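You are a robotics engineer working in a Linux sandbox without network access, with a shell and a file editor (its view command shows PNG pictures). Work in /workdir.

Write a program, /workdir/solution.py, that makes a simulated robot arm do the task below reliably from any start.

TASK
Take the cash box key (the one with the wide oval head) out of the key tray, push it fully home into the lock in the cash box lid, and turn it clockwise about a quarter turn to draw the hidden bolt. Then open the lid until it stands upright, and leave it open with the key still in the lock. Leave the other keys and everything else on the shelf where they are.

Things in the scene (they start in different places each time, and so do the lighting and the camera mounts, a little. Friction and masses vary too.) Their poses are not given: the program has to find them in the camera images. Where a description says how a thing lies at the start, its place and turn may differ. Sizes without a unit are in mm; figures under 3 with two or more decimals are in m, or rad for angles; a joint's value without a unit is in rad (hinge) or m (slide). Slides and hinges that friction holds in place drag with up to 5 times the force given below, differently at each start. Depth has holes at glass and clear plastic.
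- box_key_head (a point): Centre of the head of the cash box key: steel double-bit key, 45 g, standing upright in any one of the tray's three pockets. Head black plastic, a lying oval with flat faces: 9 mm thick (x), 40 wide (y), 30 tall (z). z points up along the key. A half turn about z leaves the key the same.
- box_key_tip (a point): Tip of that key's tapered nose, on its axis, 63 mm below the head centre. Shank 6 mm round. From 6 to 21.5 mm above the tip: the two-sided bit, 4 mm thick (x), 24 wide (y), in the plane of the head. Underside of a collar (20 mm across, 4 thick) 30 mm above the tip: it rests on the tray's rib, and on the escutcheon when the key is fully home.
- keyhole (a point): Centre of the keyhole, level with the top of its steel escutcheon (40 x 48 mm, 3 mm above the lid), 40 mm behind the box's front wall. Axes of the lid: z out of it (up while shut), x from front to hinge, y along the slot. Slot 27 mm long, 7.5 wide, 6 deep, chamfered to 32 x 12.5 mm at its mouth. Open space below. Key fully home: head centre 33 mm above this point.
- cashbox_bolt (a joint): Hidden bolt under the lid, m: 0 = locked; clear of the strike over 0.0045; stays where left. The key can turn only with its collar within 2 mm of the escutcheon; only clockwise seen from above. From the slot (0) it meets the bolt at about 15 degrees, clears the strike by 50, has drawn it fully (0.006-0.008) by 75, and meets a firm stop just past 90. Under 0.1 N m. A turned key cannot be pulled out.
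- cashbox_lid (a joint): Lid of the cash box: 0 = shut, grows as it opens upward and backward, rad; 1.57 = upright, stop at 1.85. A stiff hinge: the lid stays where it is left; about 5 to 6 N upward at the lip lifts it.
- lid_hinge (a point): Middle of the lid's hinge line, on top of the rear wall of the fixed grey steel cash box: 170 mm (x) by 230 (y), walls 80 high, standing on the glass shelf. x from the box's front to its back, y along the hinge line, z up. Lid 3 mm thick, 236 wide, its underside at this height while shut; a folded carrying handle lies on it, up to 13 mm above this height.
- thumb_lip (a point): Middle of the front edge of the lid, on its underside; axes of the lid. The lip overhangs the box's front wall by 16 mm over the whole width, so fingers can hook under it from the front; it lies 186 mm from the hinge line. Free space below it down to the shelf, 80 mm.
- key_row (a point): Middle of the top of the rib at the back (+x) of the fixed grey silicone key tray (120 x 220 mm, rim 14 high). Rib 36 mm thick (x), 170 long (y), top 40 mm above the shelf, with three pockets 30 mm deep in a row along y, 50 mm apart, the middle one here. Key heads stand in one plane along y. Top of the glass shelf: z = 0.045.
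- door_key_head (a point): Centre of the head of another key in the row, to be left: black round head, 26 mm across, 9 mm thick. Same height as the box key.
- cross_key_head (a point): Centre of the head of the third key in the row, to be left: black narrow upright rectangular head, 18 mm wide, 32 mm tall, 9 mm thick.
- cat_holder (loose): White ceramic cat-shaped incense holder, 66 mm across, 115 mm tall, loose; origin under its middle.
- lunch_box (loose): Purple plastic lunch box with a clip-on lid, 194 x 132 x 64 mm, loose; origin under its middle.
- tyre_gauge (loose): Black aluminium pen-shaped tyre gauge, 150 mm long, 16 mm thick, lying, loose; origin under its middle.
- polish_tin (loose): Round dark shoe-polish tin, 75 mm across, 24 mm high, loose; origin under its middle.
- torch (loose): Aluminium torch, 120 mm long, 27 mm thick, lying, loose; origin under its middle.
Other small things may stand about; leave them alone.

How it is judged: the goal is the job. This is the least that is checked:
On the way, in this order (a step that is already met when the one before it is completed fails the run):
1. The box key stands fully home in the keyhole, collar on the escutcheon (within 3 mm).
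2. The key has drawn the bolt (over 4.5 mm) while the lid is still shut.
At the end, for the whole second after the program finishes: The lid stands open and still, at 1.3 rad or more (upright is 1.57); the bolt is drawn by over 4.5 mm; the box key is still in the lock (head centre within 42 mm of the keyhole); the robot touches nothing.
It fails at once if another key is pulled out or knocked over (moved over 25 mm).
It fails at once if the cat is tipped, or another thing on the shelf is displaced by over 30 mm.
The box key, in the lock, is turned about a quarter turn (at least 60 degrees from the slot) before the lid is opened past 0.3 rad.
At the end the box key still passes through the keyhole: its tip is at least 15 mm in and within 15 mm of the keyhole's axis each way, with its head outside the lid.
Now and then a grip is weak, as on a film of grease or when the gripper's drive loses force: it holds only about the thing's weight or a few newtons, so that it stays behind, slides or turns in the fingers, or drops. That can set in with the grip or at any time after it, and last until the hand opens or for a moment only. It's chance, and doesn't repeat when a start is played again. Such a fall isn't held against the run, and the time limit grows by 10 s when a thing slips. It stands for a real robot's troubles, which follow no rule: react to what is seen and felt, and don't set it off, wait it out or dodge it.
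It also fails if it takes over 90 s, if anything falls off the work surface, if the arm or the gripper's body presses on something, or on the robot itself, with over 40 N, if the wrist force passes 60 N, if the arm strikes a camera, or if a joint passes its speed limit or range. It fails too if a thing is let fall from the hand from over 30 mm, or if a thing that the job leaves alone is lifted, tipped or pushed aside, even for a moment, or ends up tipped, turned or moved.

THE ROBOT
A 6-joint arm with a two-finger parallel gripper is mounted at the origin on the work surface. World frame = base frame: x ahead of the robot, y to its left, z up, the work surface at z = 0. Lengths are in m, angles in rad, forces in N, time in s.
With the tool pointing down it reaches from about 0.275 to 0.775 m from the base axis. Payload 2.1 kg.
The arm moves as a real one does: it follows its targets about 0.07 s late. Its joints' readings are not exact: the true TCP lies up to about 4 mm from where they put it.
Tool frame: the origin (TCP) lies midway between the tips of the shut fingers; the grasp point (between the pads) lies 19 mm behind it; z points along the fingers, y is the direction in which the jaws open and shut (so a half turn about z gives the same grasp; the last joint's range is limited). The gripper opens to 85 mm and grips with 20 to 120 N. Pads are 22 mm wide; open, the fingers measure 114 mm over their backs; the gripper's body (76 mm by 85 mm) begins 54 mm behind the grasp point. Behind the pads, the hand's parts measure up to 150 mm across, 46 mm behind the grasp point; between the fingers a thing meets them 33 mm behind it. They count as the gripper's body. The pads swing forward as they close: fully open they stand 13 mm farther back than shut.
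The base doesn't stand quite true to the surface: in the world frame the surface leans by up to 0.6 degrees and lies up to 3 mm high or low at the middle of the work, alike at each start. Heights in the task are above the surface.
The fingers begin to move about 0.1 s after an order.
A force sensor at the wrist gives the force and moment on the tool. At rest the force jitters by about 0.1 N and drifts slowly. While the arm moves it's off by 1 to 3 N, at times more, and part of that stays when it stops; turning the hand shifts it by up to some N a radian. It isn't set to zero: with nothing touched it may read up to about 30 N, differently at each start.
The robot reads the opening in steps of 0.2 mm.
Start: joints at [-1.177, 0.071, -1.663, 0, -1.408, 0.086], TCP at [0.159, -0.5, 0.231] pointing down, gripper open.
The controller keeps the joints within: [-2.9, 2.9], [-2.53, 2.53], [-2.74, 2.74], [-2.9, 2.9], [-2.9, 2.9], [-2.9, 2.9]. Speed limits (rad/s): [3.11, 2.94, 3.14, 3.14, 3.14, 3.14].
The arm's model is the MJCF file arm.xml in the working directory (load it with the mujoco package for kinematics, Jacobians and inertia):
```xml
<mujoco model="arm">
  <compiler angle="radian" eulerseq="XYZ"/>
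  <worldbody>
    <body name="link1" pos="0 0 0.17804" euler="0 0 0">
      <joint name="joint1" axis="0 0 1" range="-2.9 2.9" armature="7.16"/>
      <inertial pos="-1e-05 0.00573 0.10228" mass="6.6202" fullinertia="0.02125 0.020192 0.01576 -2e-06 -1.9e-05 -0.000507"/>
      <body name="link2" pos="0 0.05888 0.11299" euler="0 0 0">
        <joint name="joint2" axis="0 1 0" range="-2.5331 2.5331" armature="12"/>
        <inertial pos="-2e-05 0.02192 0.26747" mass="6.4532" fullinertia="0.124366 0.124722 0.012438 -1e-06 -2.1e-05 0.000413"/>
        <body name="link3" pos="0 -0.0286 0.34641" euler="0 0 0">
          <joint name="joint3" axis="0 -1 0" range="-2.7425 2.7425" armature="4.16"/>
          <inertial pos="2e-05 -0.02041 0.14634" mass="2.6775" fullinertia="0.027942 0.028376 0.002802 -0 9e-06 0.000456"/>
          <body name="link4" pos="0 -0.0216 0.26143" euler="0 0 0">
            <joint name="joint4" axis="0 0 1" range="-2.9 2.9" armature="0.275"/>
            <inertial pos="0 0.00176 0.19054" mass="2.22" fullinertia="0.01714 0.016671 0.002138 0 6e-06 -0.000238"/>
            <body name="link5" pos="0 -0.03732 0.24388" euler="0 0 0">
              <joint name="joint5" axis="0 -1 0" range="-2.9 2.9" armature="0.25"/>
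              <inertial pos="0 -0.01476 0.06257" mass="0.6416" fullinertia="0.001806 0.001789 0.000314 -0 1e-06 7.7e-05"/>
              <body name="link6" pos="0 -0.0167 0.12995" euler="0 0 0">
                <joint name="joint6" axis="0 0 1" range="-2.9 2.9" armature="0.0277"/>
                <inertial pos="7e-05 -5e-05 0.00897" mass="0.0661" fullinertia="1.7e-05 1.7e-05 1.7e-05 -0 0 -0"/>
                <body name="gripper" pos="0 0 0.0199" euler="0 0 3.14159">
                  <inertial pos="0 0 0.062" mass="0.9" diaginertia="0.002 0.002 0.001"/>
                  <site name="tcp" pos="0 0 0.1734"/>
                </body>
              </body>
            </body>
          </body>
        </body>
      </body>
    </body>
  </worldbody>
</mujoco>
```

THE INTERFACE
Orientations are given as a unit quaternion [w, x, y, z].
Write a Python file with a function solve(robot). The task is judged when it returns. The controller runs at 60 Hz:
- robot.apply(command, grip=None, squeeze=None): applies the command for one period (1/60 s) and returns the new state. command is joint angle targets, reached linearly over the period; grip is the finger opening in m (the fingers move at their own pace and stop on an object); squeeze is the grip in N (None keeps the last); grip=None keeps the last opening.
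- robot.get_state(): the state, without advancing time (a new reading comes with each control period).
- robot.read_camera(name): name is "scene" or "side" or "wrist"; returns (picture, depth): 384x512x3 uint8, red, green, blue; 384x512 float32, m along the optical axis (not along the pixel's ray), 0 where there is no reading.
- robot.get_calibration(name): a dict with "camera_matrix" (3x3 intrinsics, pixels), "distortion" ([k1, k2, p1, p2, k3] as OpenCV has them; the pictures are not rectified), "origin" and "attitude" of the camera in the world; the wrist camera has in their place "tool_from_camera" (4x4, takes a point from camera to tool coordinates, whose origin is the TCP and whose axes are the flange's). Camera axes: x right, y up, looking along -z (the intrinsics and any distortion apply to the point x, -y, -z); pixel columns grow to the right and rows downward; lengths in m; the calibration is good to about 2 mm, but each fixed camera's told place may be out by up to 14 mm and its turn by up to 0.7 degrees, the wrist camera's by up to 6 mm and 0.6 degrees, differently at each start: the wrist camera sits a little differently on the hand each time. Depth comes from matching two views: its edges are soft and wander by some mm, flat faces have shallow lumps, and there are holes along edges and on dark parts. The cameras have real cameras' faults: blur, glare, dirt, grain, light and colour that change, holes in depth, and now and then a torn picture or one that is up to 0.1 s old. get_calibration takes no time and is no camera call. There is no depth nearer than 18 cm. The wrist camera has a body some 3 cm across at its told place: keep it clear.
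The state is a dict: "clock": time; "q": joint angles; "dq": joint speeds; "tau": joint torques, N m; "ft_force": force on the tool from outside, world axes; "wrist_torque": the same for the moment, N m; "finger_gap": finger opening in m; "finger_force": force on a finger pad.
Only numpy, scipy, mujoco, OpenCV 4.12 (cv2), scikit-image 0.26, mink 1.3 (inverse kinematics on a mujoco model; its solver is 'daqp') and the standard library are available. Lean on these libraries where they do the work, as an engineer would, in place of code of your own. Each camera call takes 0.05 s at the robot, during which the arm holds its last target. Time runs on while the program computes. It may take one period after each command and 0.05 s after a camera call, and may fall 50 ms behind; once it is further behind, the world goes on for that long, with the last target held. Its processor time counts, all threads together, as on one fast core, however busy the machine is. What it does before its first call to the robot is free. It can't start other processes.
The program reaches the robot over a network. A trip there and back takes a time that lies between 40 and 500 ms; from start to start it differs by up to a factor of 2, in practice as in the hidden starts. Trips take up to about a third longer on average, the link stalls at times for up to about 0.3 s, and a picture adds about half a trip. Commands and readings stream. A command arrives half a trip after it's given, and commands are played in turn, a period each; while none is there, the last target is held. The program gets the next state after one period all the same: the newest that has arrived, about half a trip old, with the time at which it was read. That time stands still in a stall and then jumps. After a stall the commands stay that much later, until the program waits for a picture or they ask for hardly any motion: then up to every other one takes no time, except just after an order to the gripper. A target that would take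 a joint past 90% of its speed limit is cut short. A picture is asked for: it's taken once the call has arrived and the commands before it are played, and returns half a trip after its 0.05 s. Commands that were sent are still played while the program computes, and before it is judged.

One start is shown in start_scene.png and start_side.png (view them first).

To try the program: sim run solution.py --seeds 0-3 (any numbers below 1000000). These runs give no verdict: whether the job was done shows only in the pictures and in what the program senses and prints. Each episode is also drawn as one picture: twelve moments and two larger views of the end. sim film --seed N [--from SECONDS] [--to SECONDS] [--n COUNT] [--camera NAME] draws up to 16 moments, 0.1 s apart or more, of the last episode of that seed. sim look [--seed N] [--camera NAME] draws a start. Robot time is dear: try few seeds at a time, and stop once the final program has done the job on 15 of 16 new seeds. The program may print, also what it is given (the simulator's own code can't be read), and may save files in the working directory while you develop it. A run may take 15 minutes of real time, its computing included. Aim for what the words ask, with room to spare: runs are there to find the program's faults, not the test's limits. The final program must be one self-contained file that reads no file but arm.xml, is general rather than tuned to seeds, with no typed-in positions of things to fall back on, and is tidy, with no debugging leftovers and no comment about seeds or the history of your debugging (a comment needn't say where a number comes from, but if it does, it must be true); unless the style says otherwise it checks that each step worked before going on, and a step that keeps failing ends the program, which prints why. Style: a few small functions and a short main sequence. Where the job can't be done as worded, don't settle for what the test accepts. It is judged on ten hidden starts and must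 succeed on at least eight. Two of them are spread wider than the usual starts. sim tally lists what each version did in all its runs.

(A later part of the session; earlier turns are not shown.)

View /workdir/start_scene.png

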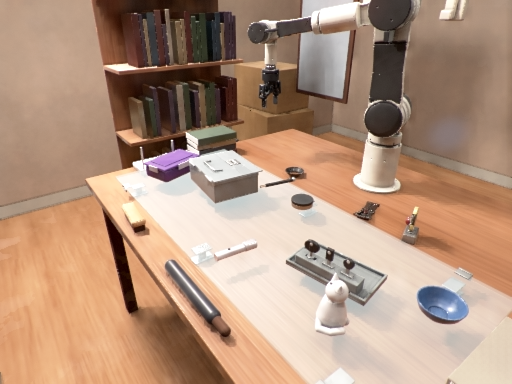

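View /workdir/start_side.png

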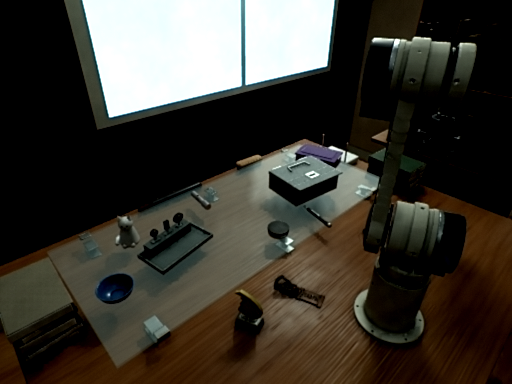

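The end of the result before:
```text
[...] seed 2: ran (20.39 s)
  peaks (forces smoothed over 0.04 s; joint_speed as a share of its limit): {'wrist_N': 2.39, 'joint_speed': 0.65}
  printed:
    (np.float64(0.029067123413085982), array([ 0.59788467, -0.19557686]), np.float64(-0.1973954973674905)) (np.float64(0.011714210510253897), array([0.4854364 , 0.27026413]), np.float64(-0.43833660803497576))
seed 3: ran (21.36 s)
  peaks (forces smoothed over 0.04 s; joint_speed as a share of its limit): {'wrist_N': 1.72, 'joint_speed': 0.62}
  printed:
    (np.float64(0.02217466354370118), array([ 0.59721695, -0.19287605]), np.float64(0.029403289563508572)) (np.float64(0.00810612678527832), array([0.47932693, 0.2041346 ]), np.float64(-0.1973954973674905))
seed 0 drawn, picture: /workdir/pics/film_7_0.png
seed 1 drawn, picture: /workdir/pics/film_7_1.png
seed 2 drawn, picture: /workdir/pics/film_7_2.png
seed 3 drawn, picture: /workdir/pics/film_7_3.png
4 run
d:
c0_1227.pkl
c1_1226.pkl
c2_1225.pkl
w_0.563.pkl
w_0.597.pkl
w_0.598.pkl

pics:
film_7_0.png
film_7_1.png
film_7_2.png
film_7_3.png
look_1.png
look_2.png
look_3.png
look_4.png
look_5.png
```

```bash
cd /workdir; cat > s.py <<'E'
import pickle,glob,cv2,numpy as np
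for n,f in enumerate(sorted(glob.glob('d/w_*'))):
    F,cal,L,box,tray=pickle.load(open(f,'rb'))
    I=[l[1][0][...,::-1] for l in L]
    Dp=[cv2.applyColorMap(np.clip((l[1][1]-.17)/.2*255,0,255).astype(np.uint8),cv2.COLORMAP_TURBO) for l in L]
    cv2.imwrite(f'm{n}.png',np.vstack([np.hstack(I[:3]),np.hstack(I[3:6]),np.hstack([I[6],I[7],Dp[6]]),np.hstack([Dp[0],Dp[1],Dp[4]])]))
    for l in L: print(l[0],((l[2]-l[4])[:3,3]*1e3).round(2),l[3]['clock'],l[3]['ft_force'].round(1),l[3]['finger_gap'])
E
python s.py
```

View /workdir/m0.png

View /workdir/m2.png

```text
box [-0.1  -0.21  0.13] 3.725 [  2.4 -14.7  -7. ] 0.085408
box [ 0.02  0.02 -0.02] 5.925 [  3.1 -10.4  -6.9] 0.085408
box [ 0.05  0.07 -0.  ] 8.225 [-1.3 -9.7 -6.4] 0.085408
tray [ 0.05 -0.37  0.15] 10.4917 [-0.6 -9.2 -6.9] 0.085408
tray [ 0.03 -0.12 -0.06] 12.7833 [  3.3 -11.   -6.5] 0.085408
tray [-0.02  0.04  0.01] 15.0583 [  1.8 -15.   -6.9] 0.085408
tilt [0.06 0.   0.16] 17.7083 [  4.2 -11.1  -8.5] 0.085408
shut [0.02 0.02 0.2 ] 19.25 [  4.3 -11.3  -7.9] 0.0
box [-0.08 -0.2   0.19] 3.85 [ 7.2 -0.7  0.2] 0.085408
box [ 0.01  0.01 -0.01] 6.1083 [ 6.2 -0.1  0.4] 0.085408
box [0.01 0.06 0.01] 8.4 [ 5.9 -1.4  0.3] 0.085408
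tray [ 0.07 -0.24  0.04] 11.0417 [ 5.7 -1.3  0.3] 0.085408
tray [ 0.01 -0.03 -0.07] 13.3667 [6.1 0.2 0. ] 0.085408
tray [-0.01 -0.02 -0.  ] 15.6667 [ 7.8 -0.7  0.4] 0.085408
tilt [-0.03 -0.01  0.06] 18.375 [6.8 0.  0.4] 0.085408
shut [ 0.01 -0.01  0.17] 19.9333 [6.4 0.1 0.6] 0.0
box [-0.06 -0.11  0.23] 3.5583 [ -0.9  -6.7 -22.6] 0.085408
box [ 0.01  0.02 -0.01] 5.8 [ -0.6  -4.9 -22.3] 0.085408
box [0.04 0.08 0.05] 7.9667 [ -2.1  -4.4 -22.4] 0.085408
tray [ 0.08 -0.24  0.17] 10.6583 [ -1.8  -4.1 -22.7] 0.085408
tray [ 0.02 -0.03 -0.08] 12.8333 [ -0.6  -4.9 -22.3] 0.085408
tray [ 0.01 -0.04  0.01] 15.0167 [ -1.3  -6.3 -22.7] 0.085408
tilt [ 0.15 -0.06  0.28] 17.5667 [ -0.4  -5.  -22.9] 0.085408
shut [0.02 0.   0.03] 18.9667 [ -0.3  -4.7 -22.9] 0.0
```

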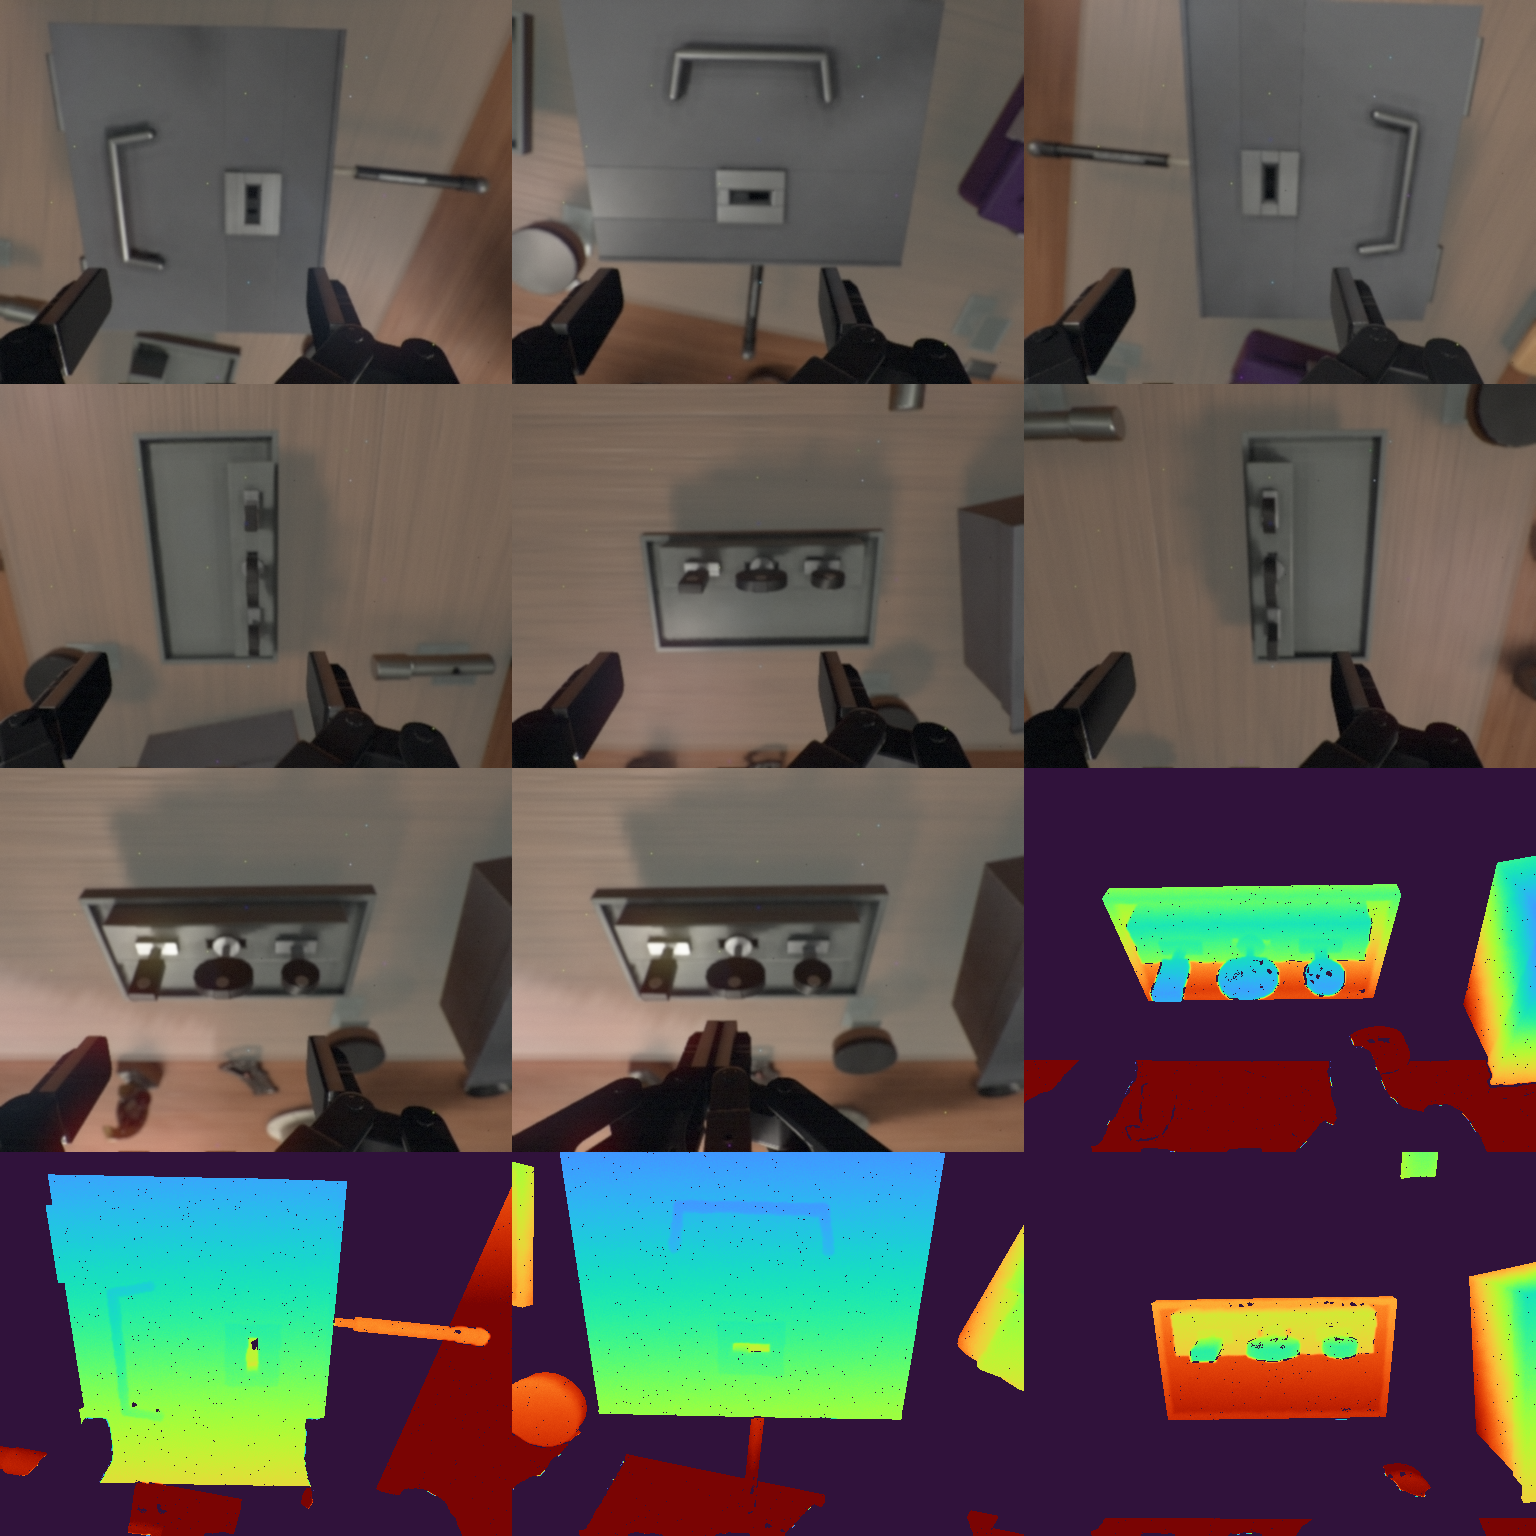

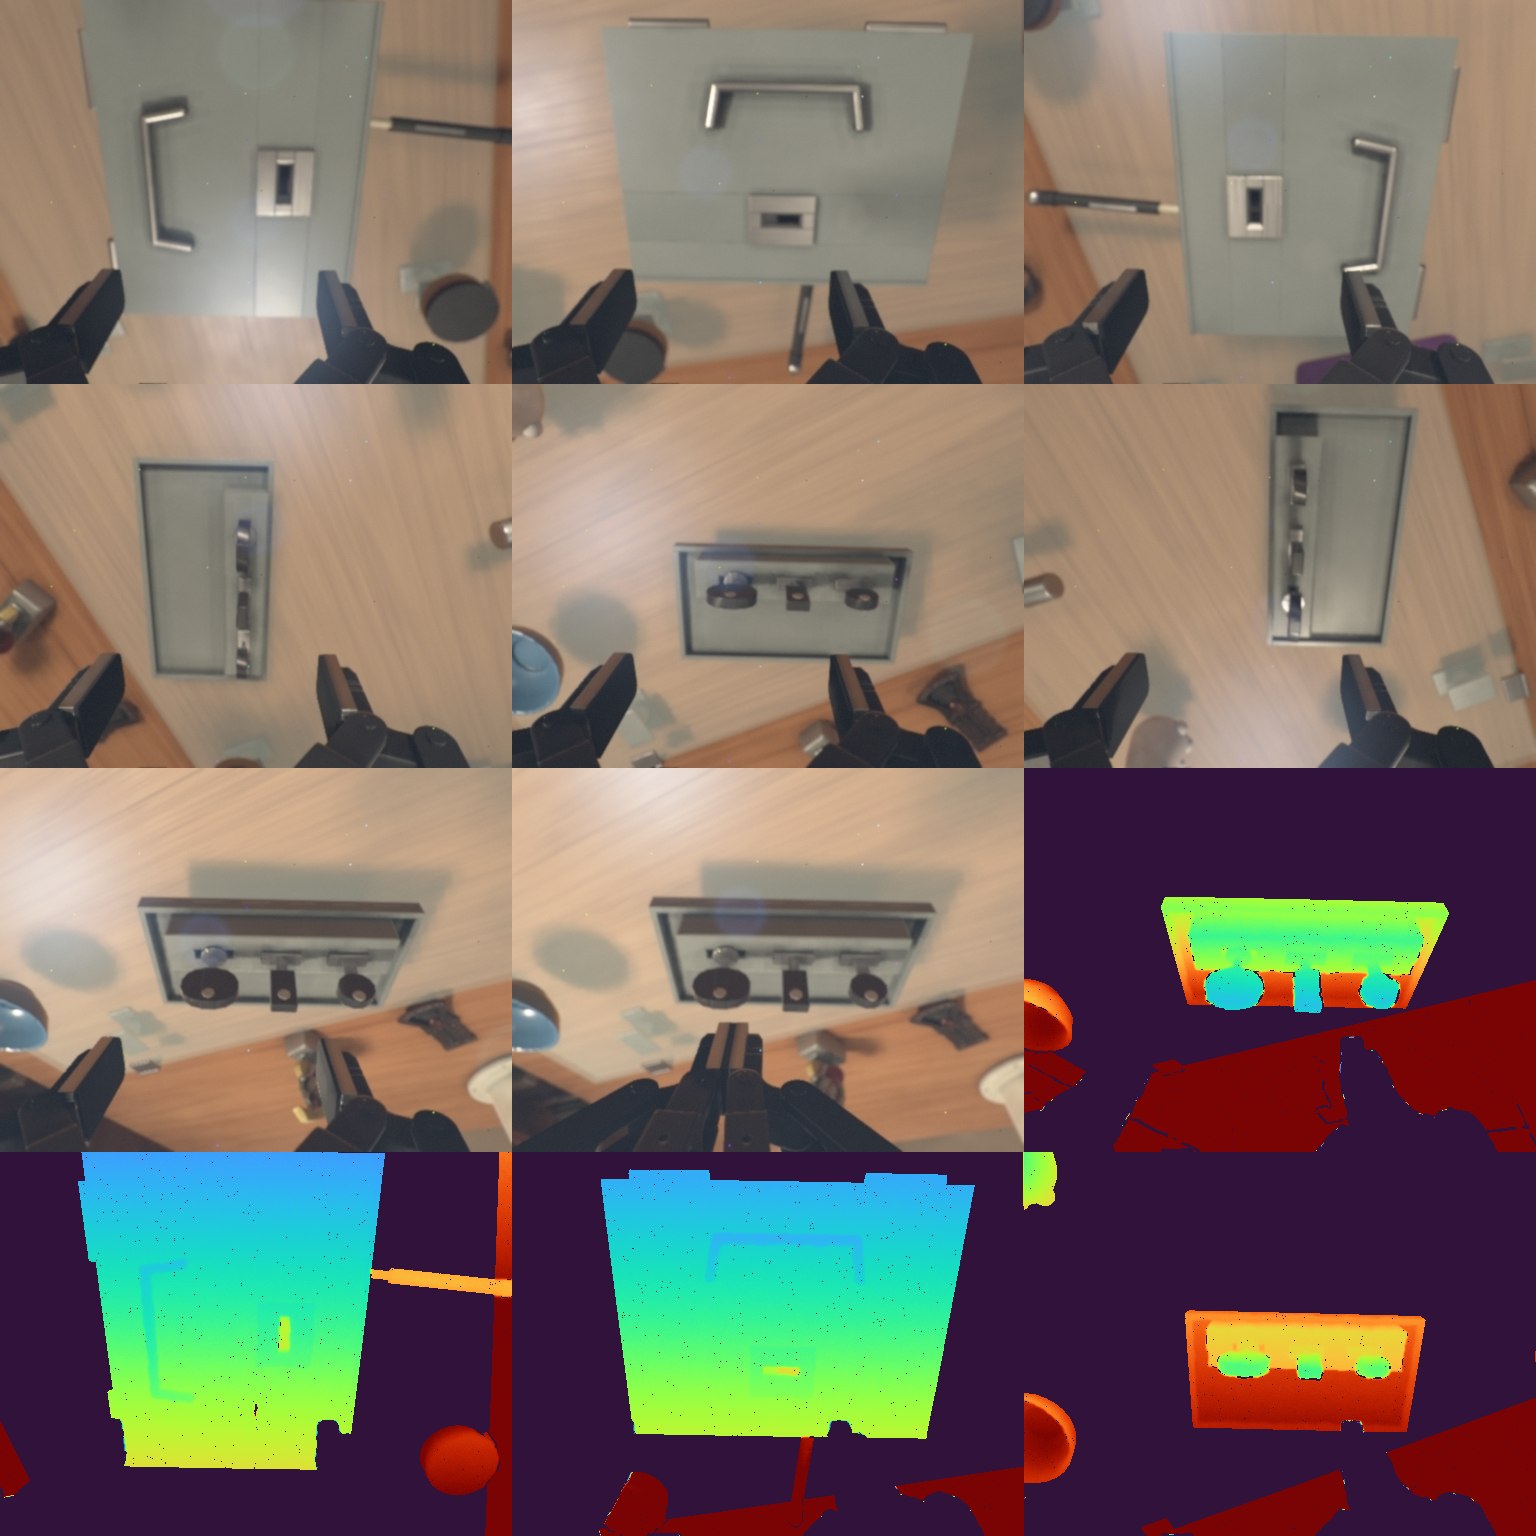

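```bash
cd /workdir; cat base.py coarse.py > t.py; cat >> t.py <<'E'
import glob,pickle
def lidfit(v,guess):
    P=v.cloud();L=place(np.linalg.inv(guess),P)
    m=(np.abs(L[:,0]-.037)<.07)&(np.abs(L[:,1])<.1)&(np.abs(L[:,2])<.03)
    Q=P[m];z=np.median(Q[:,2]);k=np.array([0,0,z]);A=np.c_[Q[:,:2],np.ones(len(Q))]
    for tol in (.006,.003,.0015):
        i=np.abs(A@k-Q[:,2])<tol;k=np.linalg.lstsq(A[i],Q[i,2])[0]
    rms=np.std((A@k-Q[:,2])[i])
    h=P[:,2]-P[:,:2]@k[:2]-k[2]
    M=np.zeros(v.depth.shape,np.uint8);M[v.depth>0]=np.abs(h-.005)<.01
    M=cv2.morphologyEx(M,cv2.MORPH_CLOSE,np.ones((3,3)))
    c=max(cv2.findContours(M,cv2.RETR_EXTERNAL,cv2.CHAIN_APPROX_NONE)[0],key=len)[:,0]
    c=c[(c>1).all(1)&(c<[510,382]).all(1)]
    r=v.rays(c);n=np.array([-k[0],-k[1],1]);o=v.T[:3,3]
    E=o+r*((k[2]-o@n)/(r@n))[:,None]
    def res(p):
        l=place(np.linalg.inv(frame([p[0],p[1],0],p[2])),E)
        return np.maximum.reduce([-.056-l[:,0],l[:,0]-p[4],np.abs(l[:,1])-p[3]])
    p=[*guess[:2,3],heading(guess),.118,.13]
    for s in (.01,.002,.0005): p=least_squares(res,p,loss='cauchy',f_scale=s).x
    z=k@[p[0],p[1],1]
    return p,z,k,rms,np.median(np.abs(res(p)))
def ortho(v,T,w=.04,res=.0002):
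    g=np.arange(-w,w,res);a,b=np.meshgrid(g,g)
    P=place(np.linalg.inv(v.T)@T,np.c_[-b.ravel(),-a.ravel(),0*a.ravel()])*[1,-1,-1]
    uv=cv2.projectPoints(P,np.zeros(3),np.zeros(3),v.K,v.D)[0].reshape(len(g),len(g),2).astype(np.float32)
    I=cv2.remap(v.rgb,uv,None,cv2.INTER_CUBIC)[...,::-1].copy();c=len(g)//2
    cv2.rectangle(I,(c-120,c-100),(c+120,c+100),(0,0,255));cv2.rectangle(I,(c-80,c-31),(c+80,c+31),(0,255,0));return I
rows=[]
for f in sorted(glob.glob('d/w_*')):
    F,cal,L,box,tray=pickle.load(open(f,'rb'));r=[];Ps=[]
    g=frame([*box[1],.128],box[2])@frame([-.037,0,0])
    for l in L[:3]:
        v=View(*l[1],cal,l[2]@cal['tool_from_camera'])
        p,z,k,rms,e=lidfit(v,g);print((p*1e3).round(1),round(z*1e3,1),np.degrees(k[:2]).round(2),round(rms*1e3,2),round(e*1e3,2))
        r.append(ortho(v,frame([*p[:2],z+.003],p[2])));Ps.append(p[:2])
    c=(Ps[0]+Ps[2])/2;print('radii',[np.linalg.norm(p-c)*1e3 for p in Ps],(Ps[1]-c)@(Ps[0]-c)/np.linalg.norm(Ps[0]-c)*1e3)
    rows.append(np.hstack(r))
    hs=[]
    for l in L[3:7]:
        v=View(*l[1],cal,l[2]@cal['tool_from_camera'])
        P=place(np.linalg.inv(frame([*tray[1],0],tray[2])),v.cloud());P=P[(np.abs(P[:,:2])<[.08,.13]).all(1)]
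        I=np.zeros((480,520,3),np.uint8);P=P[P[:,2]>.03]
        I[np.clip((.08-P[:,0])*2000,0,319).astype(int),((.13-P[:,1])*2000).astype(int)]=cv2.applyColorMap(np.clip((P[:,2]-.04)*2550,0,255).astype(np.uint8)[:,None],cv2.COLORMAP_TURBO)[:,0]
        I[np.clip(320+(.145-P[:,2])*2000,0,479).astype(int),((.13-P[:,1])*2000).astype(int)]=255
        hs.append(I)
    globals().setdefault('HS',[]).append(np.hstack(hs))
cv2.imwrite('m.png',np.vstack(rows));cv2.imwrite('m1.png',np.vstack(HS))
E
python t.py
```

View /workdir/m.png

View /workdir/m1.png

```text
[ 526.9 -180.7  222.5  117.4  130.2] 128.5 [0.05 0.15] 0.62 0.24
[ 519.7 -178.8  222.3  117.5  129.1] 128.7 [-0.21  0.09] 0.63 0.19
[ 517.5 -186.1  221.8  117.4  130.2] 128.6 [-0.19 -0.22] 0.62 0.25
radii [np.float64(5.428029109359282), np.float64(5.289728122934183), np.float64(5.428029109359268)] 0.12733658243027965
[ 559.8 -199.1   35.7  117.2  130. ] 130.2 [0.21 0.14] 0.62 0.26
[ 560.1 -196.5   35.4  117.4  130. ] 130.4 [-0.21  0.25] 0.63 0.19
[ 557.3 -196.6   35.4  117.4  130. ] 130.3 [-0.34 -0.17] 0.62 0.2
radii [np.float64(1.7736263703570296), np.float64(2.0732162145099142), np.float64(1.7736263703571074)] 0.13883826627923612
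[ 540.1 -189.8 -213.   117.8  130.8] 126.2 [-0.31  0.02] 0.62 0.29
[ 536.3 -193.4 -212.7  117.9  130.6] 126.3 [-0.06 -0.29] 0.63 0.23
[ 539.6 -197.2 -213.2  117.8  130.8] 126.1 [ 0.23 -0.07] 0.62 0.24
radii [np.float64(3.7039536173113334), np.float64(3.5150409268768246), np.float64(3.703953617311299)] -0.06504066636263016
```

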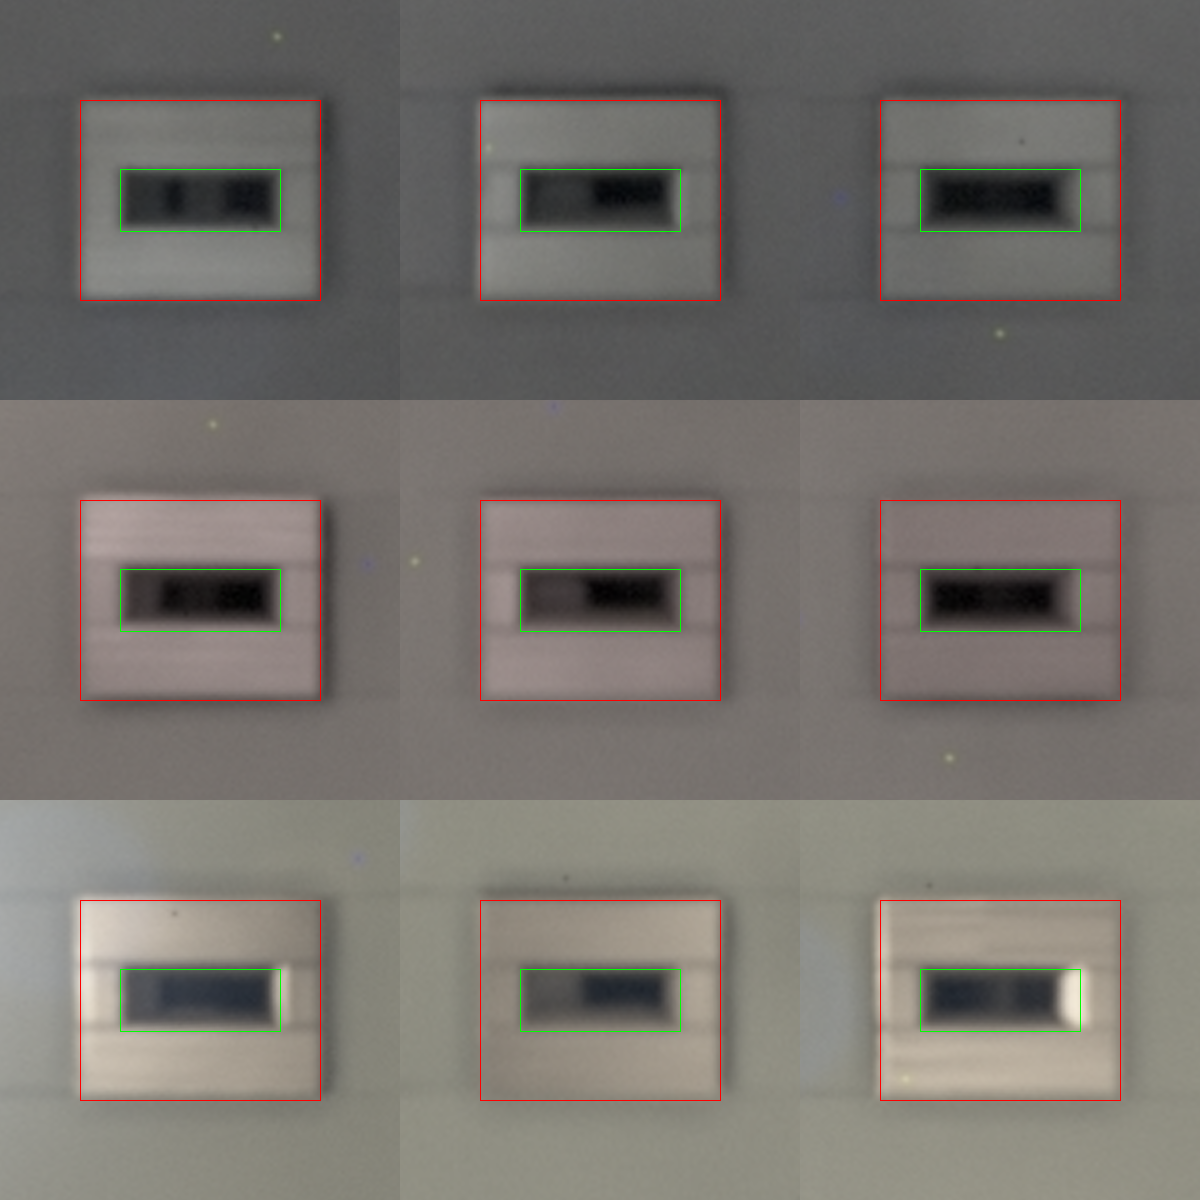

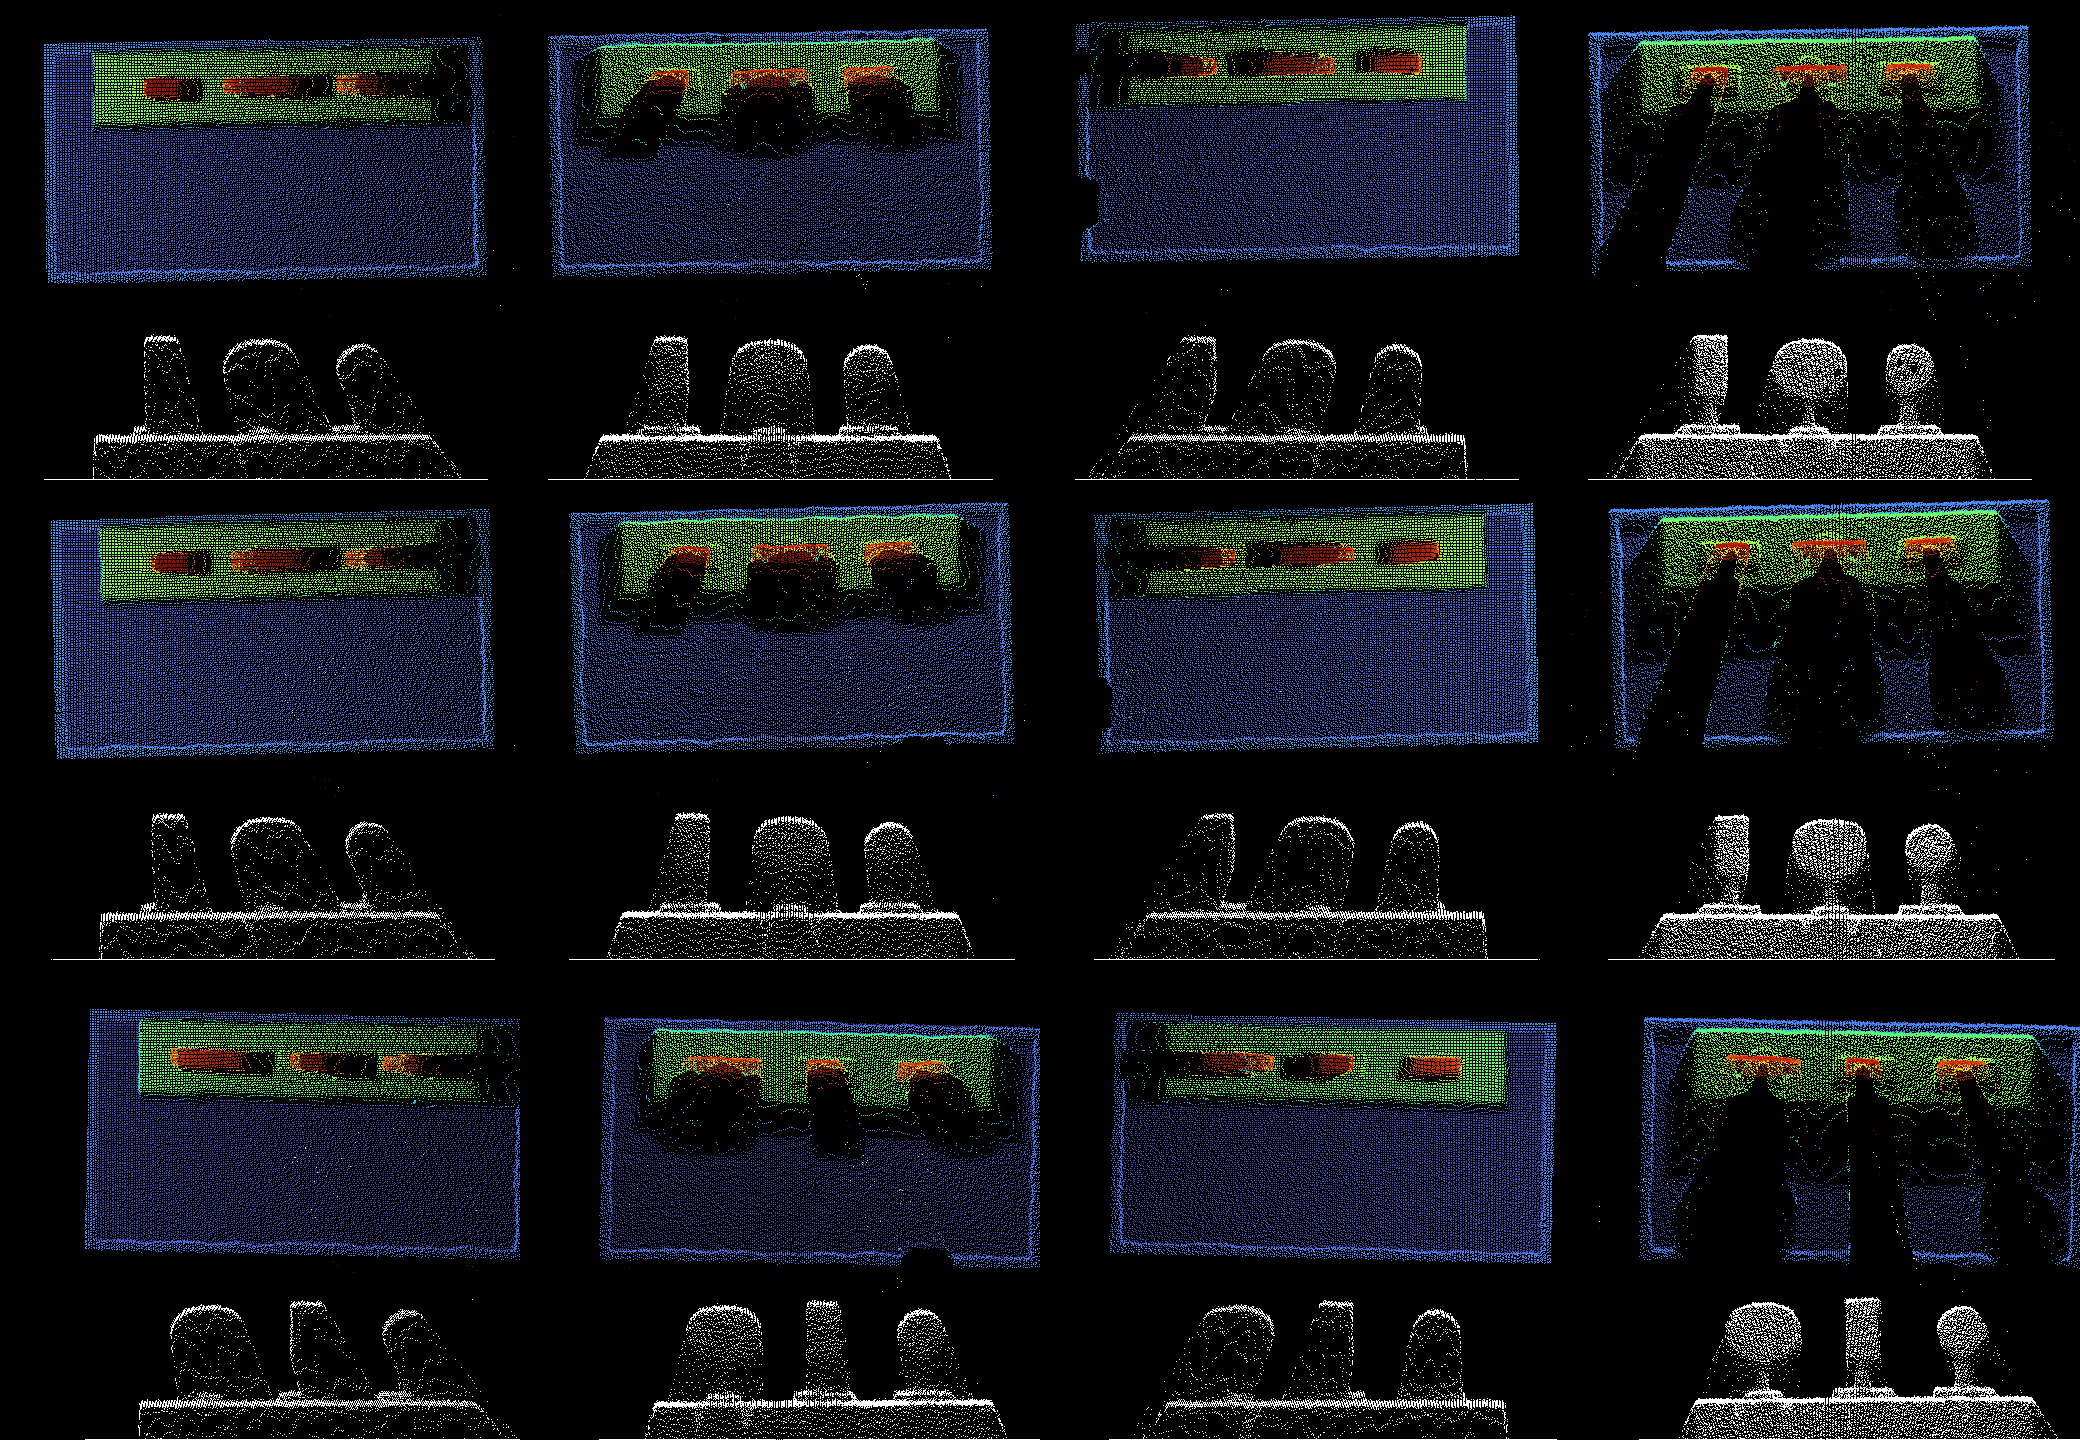

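```bash
cd /workdir; cat > p1.py <<'E'
import cv2
import mink
import mujoco
import numpy as np
from scipy.optimize import least_squares
from scipy.spatial.transform import Rotation

cv2.setNumThreads(1)
DT = 1 / 60
SHELF = 0.045
UP = np.array([0.0, 0.0, 1.0])
MODEL = mujoco.MjModel.from_xml_path("arm.xml")
inv = np.linalg.inv
class Failure(Exception):
    pass

def frame(position=(0, 0, 0), yaw=0.0, pitch=0.0, roll=0.0):
    T = np.eye(4)
    T[:3, :3] = Rotation.from_euler("ZYX", [yaw, pitch, roll]).as_matrix()
    T[:3, 3] = position
    return T
def tool_pose(position, yaw, tilt=0.0):
    return frame(position, yaw, -tilt, np.pi)
def place(T, points):
    return np.asarray(points) @ T[:3, :3].T + T[:3, 3]
def heading(T):
    return np.arctan2(T[1, 0], T[0, 0])

class Arm:
    def __init__(self, robot):
        self.robot = robot
        self.config = mink.Configuration(MODEL)
        self.task = mink.FrameTask("tcp", "site", position_cost=1.0, orientation_cost=0.3)
        self.limits = [mink.ConfigurationLimit(MODEL)]
        self.state = robot.get_state()
        self.q = np.array(self.state["q"])
        self.cal=robot.get_calibration('wrist');self.X=self.cal['tool_from_camera']
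    def fk(self, q):
        self.config.update(q)
        return self.config.get_transform_frame_to_world("tcp", "site").as_matrix()
    @property
    def pose(self):
        return self.fk(self.q)
    def ik(self, T, q):
        self.config.update(q)
        self.task.set_target(mink.SE3.from_matrix(T))
        for _ in range(40):
            if np.abs(self.task.compute_error(self.config)).max() < 2e-5:
                return self.config.q
            v = mink.solve_ik(self.config, [self.task], 1.0, "daqp", damping=1e-6, limits=self.limits)
            self.config.integrate_inplace(v, min(1.0, 0.4 / np.abs(v).max()))
        raise Failure("pose out of reach")
    def send(self, q, **kw):
        self.q = q
        self.state = self.robot.apply(q, **kw)
    def wait(self, t, **kw):
        for _ in range(max(1,round(t / DT))):
            self.send(self.q, **kw); kw={}
    def follow(self,path,dur):
        n = int(dur/DT)
        for s in np.arange(1,n+1)/n:
            self.send(self.ik(path(s**3*(10-15*s+6*s*s)),self.q))
    def move(self, T, speed=0.25):
        A = self.pose
        turn = Rotation.from_matrix(T[:3,:3] @ A[:3,:3].T).as_rotvec()
        d = T[:3,3]-A[:3,3]
        def path(s):
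            P = np.eye(4); P[:3,:3]=Rotation.from_rotvec(s*turn).as_matrix()@A[:3,:3]; P[:3,3]=A[:3,3]+s*d
            return P
        self.follow(path,0.25 + max(np.linalg.norm(d)/speed, np.linalg.norm(turn)/1.2))
    def shot(self):
        self.wait(.35);s=self.robot.read_camera('wrist');self.state=self.robot.get_state()
        return View(*s,self.cal,self.fk(self.state['q'])@self.X)
    def aim(self,p,yaw,h):
        T=tool_pose(p+UP*h,yaw);c=T@self.X
        T[:3,3]+=p-(c[:3,3]-c[:3,2]*(c[2,3]-p[2])/c[2,2])
        self.move(T)
E
cat coarse.py >> p1.py; cat >> p1.py <<'E'
def lidfit(v,guess):
    P=v.cloud();L=place(np.linalg.inv(guess),P)
    m=(np.abs(L[:,0]-.037)<.07)&(np.abs(L[:,1])<.1)&(np.abs(L[:,2])<.03)
    Q=P[m][::5];z=np.median(Q[:,2]);k=np.array([0,0,z]);A=np.c_[Q[:,:2],np.ones(len(Q))]
    for tol in (.006,.003,.0015):
        i=np.abs(A@k-Q[:,2])<tol;k=np.linalg.lstsq(A[i],Q[i,2])[0]
    h=P[:,2]-P[:,:2]@k[:2]-k[2]
    M=np.zeros(v.depth.shape,np.uint8);M[v.depth>0]=np.abs(h-.005)<.01
    M=cv2.morphologyEx(M,cv2.MORPH_CLOSE,np.ones((3,3)))
    c=max(cv2.findContours(M,cv2.RETR_EXTERNAL,cv2.CHAIN_APPROX_NONE)[0],key=len)[:,0]
    c=c[(c>1).all(1)&(c<[510,382]).all(1)]
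    r=v.rays(c);n=np.array([-k[0],-k[1],1]);o=v.T[:3,3]
    E=o+r*((k[2]-o@n)/(r@n))[:,None]
    def res(p):
        l=place(np.linalg.inv(frame([p[0],p[1],0],p[2])),E)
        return np.maximum(np.abs(l[:,0]-.037)-.093,np.abs(l[:,1])-.118)+p[3]
    p=[*guess[:2,3],heading(guess),0]
    for s in (.01,.002,.0005): p=least_squares(res,p,loss='cauchy',f_scale=s).x
    return frame(pitch=-k[0],roll=k[1])@frame(yaw=p[2])+np.pad(np.array([[p[0]],[p[1]],[k@[p[0],p[1],1]+.003]]),((0,1),(3,0)))
def head_dist(p):
    e=(np.hypot(p[:,1]/.02,p[:,2]/.015)); g=np.hypot(p[:,1]/.02**2,p[:,2]/.015**2)+1e-9
    return np.maximum(e*(e-1)/g,np.abs(p[:,0])-.0045)
def headfit(P,g):
    P=P[np.linalg.norm(P-g[:3,3],axis=1)<.026];P=P[P[:,2]>g[2,3]-.008]
    p=[*g[:3,3],heading(g)]
    for s in (.002,.0007): p=least_squares(lambda p:head_dist(place(inv(frame(p[:3],p[3])),P)),p,loss='cauchy',f_scale=s,x_scale=[1,1,1,50]).x
    print('head',len(P),(p*1e3).round(1))
    return frame(p[:3],p[3])
def solve(robot):
    arm=Arm(robot)
    box,tray,_=survey(fixed_view('side',robot.read_camera('side'),robot.get_calibration('side')))
    g=frame([*box[1],.128],box[2])@frame([-.037,0,0])
    obs=[]
    for yaw in (-np.pi/2,0,np.pi/2):
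        arm.aim(g[:3,3],heading(g)+yaw,.09)
        if yaw:
            v=arm.shot();obs.append((v.T,inv(v.T)@lidfit(v,g)))
    def corr(p): return arm.X@frame()@inv(arm.X)@frame(arm.X[:3,3]+[p[0],p[1],0],0,p[2],p[3])@frame(-arm.X[:3,3])@arm.X
    def poses(p): return [T@inv(arm.X)@corr(p)@C for T,C in obs]
    def res(p):
        a,b=poses(p);return np.r_[a[:2,3]-b[:2,3],a[:2,2]-b[:2,2]]
    p=least_squares(res,np.zeros(4)).x;lock=poses(p)[1];arm.X=corr(p);print('cal',p*1e3,lock[:3,3])
    row=frame([*tray[1],.118],tray[2])@frame([.04,0,0])
    arm.aim(row[:3,3],heading(row),.09);arm.wait(.02,grip=.035)
    P=arm.shot().cloud();L=place(inv(row),P);m=(np.abs(L[:,0])<.035)&(np.abs(L[:,1])<.1)&(L[:,2]>0)
    L=L[m];y0=np.mean(np.percentile(L[:,1],[1,99]))
    cl=[L[np.abs(L[:,1]-y0-d)<.027] for d in(-.05,0,.05)];W=[np.ptp(np.percentile(c[:,1],[3,97])) for c in cl];print(W)
    c=cl[np.argmax(W)];key=headfit(P,row@frame([*np.median(c[:,:2],0),0]))
    arm.aim(key[:3,3],heading(key),.08);key=headfit(arm.shot().cloud(),key)
    arm.aim(key[:3,3],heading(key)+np.pi/2,.08);key2=headfit(arm.shot().cloud(),key)
    yaw=heading(key)+np.pi/2;k=key[:3,3]
    arm.move(tool_pose(k+UP*.03,yaw));arm.move(tool_pose(k-UP*.014,yaw),.06)
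    arm.wait(1.2,grip=0,squeeze=40);arm.shot()
    arm.move(tool_pose(k+UP*.09,yaw),.07);arm.shot()
    yaw=heading(lock)+np.pi/2;h=lock[:3,3]+UP*(.033-.014)
    arm.move(tool_pose(h+UP*.06,yaw),.2);arm.shot()
    arm.move(tool_pose(h+UP*.036,yaw),.1);arm.shot()
    arm.move(tool_pose(h+UP*.003,yaw),.015);arm.shot()
    f0=arm.state['ft_force'][2]
    for dz in np.arange(.002,-.004,-.0005):
        arm.move(tool_pose(h+UP*dz,yaw));arm.wait(.6);f=arm.state['ft_force'][2]-f0;print('push',dz,f,(arm.fk(arm.state['q'])[2,3]-h[2])*1e3)
        if f>12:break
    h=h+UP*(dz+.001);arm.move(tool_pose(h,yaw))
    arm.move(tool_pose(h,yaw-np.radians(45)));arm.wait(.3)
    arm.move(tool_pose(h,yaw-np.radians(86)));arm.shot();arm.wait(.8,grip=.04)
    arm.move(tool_pose(h+UP*.06,yaw-np.radians(86)));arm.aim(h,heading(lock),.09)
    headfit(arm.shot().cloud(),lock@frame([0,0,.033],-np.pi/2));print(lock[:3,3],heading(lock))
    arm.wait(.02,grip=0,squeeze=60)
    tilt=np.radians(50);hinge=frame(lock[:3,3],heading(lock))@frame([.13,-.07,-.006]);l=.016
    def hook(th,off=(0,0,0)):
        a=max(np.pi/2-tilt,th)
        c=.186*np.array([-np.cos(th),0,np.sin(th)])+l*np.array([np.cos(a),0,-np.sin(a)])
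        return hinge@tool_pose(c-.011*np.array([np.cos(tilt),0,np.sin(tilt)])+off,0,tilt)
    arm.move(hook(0,[-.04,0,.08]));arm.move(hook(0,[-.03,0,-.008]));arm.move(hook(0,[0,0,-.008]),.04);arm.shot()
    arm.move(hook(0),.03);arm.follow(lambda s:hook(s*1.57),5)
    arm.move(hook(1.57,[-.08,0,.02]));arm.shot()
E
cat > rec.py <<'E'

import pickle as _pk, os as _os, time as _time, builtins as _b
_solve=solve
class _Rec:
    def __init__(s,r): s.r=r;s.log=[];s.pics=[];s.msg=[];s.cal={n:r.get_calibration(n) for n in('scene','side','wrist')}
    def apply(s,q,**k):
        st=s.r.apply(q,**k);s.log.append((np.array(q),k,st));return st
    def get_state(s): return s.r.get_state()
    def get_calibration(s,n): return s.r.get_calibration(n)
    def read_camera(s,n):
        p=s.r.read_camera(n);s.pics.append((n,p,s.r.get_state(),len(s.log)));return p
def solve(robot):
    r=_Rec(robot)
    global print
    def print(*a): r.msg.append((len(r.log),' '.join(map(str,a))));_b.print('%.1f'%robot.get_state()['clock'],*a)
    try: _solve(r)
    finally:
        name='%d'%(_time.time_ns()//1000%10**9);_b.print('rec',name)
        _pk.dump((r.log,r.pics,r.cal,r.msg),open(f'/workdir/d/r{name}.pkl','wb'))
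E
cat p1.py rec.py > dev.py; sim run dev.py --seeds 0-1; python -c "import matplotlib"
```

```text
seed 0: ran (49.07 s, 0.09 s of it while the program computed)
  peaks (forces smoothed over 0.04 s; joint_speed as a share of its limit): {'wrist_N': 13.29, 'joint_speed': 0.83}
  printed:
    6.6 cal [ 1.98095564 -2.07021608  1.93706217 -8.60930305] [ 0.49811679 -0.28023127  0.13201362]
    9.7 [np.float64(0.034434135607060636), np.float64(0.01640128941502104), np.float64(0.022368466484170978)]
    9.7 head 1123 [659.2 155.  120.   21.8]
    10.9 head 1203 [659.2 155.2 119.9  29.4]
    13.1 head 779 [659.2 155.3 120.   39.6]
    27.2 push 0.002 -0.2834175660903959 1.9066432302892733
    28.1 push 0.0015 -0.3951584488293811 1.5594703086729833
    28.9 push 0.001 -0.2182480183980786 0.9435112782734678
    29.8 push 0.0005 -0.1517582550996508 0.521836035805523
    30.6 push 0.0 5.79074499606952 0.2593993211792156
    31.5 push -0.0005 9.716295741877833 0.22172722272748024
    32.3 push -0.001 12.990830590064338 0.19455537773588327
    37.6 head 807 [  499.8  -280.8   166.  -1759.5]
    37.6 [ 0.49811679 -0.28023127  0.13201362] -0.24575437500984276
    rec 256260683
seed 1: stopped at 46.78 s: the force at the wrist passed 60 N (46.78 s)
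  peaks (forces smoothed over 0.04 s; joint_speed as a share of its limit): {'wrist_N': 60.42, 'joint_speed': 0.84}
  printed:
    7.2 cal [ 0.87482078  4.51703292  2.87124473 -2.45556196] [ 0.52218061 -0.18329351  0.13132802]
    9.7 [np.float64(0.021899181292815623), np.float64(0.034241891108953516), np.float64(0.019124922626422708)]
    9.7 head 1092 [582.3 134.7 119.3  39. ]
    10.8 head 1178 [582.1 135.1 119.1  27.2]
    13.1 head 684 [582.2 134.8 119.   30.4]
    26.8 push 0.002 0.01356704653454699 1.889330876417128
    27.7 push 0.0015 -0.3260449572537363 1.492176799524625
    28.6 push 0.001 -0.3952864071028106 0.916207357307186
    29.4 push 0.0005 -0.20738789758208664 0.5305485421616962
    30.3 push 0.0 -0.1378180248249965 -0.06250329442408775
    31.1 push -0.0005 -0.3570068123832817 -0.496414700856429
    32.0 push -0.001 -0.011651232111311138 -1.0539644131248582
    32.8 push -0.0015 0.13567206581931401 -1.5018251297095608
    33.7 push -0.002 -0.07092955747857399 -2.0640783401335017
    34.5 push -0.0025000000000000005 -0.06188669640922839 -2.4998149145476214
    35.4 push -0.003 0.26806859804341165 -3.039050074365446
    36.2 push -0.0034999999999999996 -0.0038416160041538916 -3.5114985911286754
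    41.7 head 0 [  522.2  -183.3   164.3 -1349.9]
    41.7 [ 0.52218061 -0.18329351  0.13132802] 0.2208738872572739
    rec 256096737
seed 0 drawn, picture: /workdir/pics/film_9_0.png
seed 1 drawn, picture: /workdir/pics/film_9_1.png
2 run
Traceback (most recent call last):
  File "<string>", line 1, in <module>
    import matplotlib
ModuleNotFoundError: No module named 'matplotlib'
```

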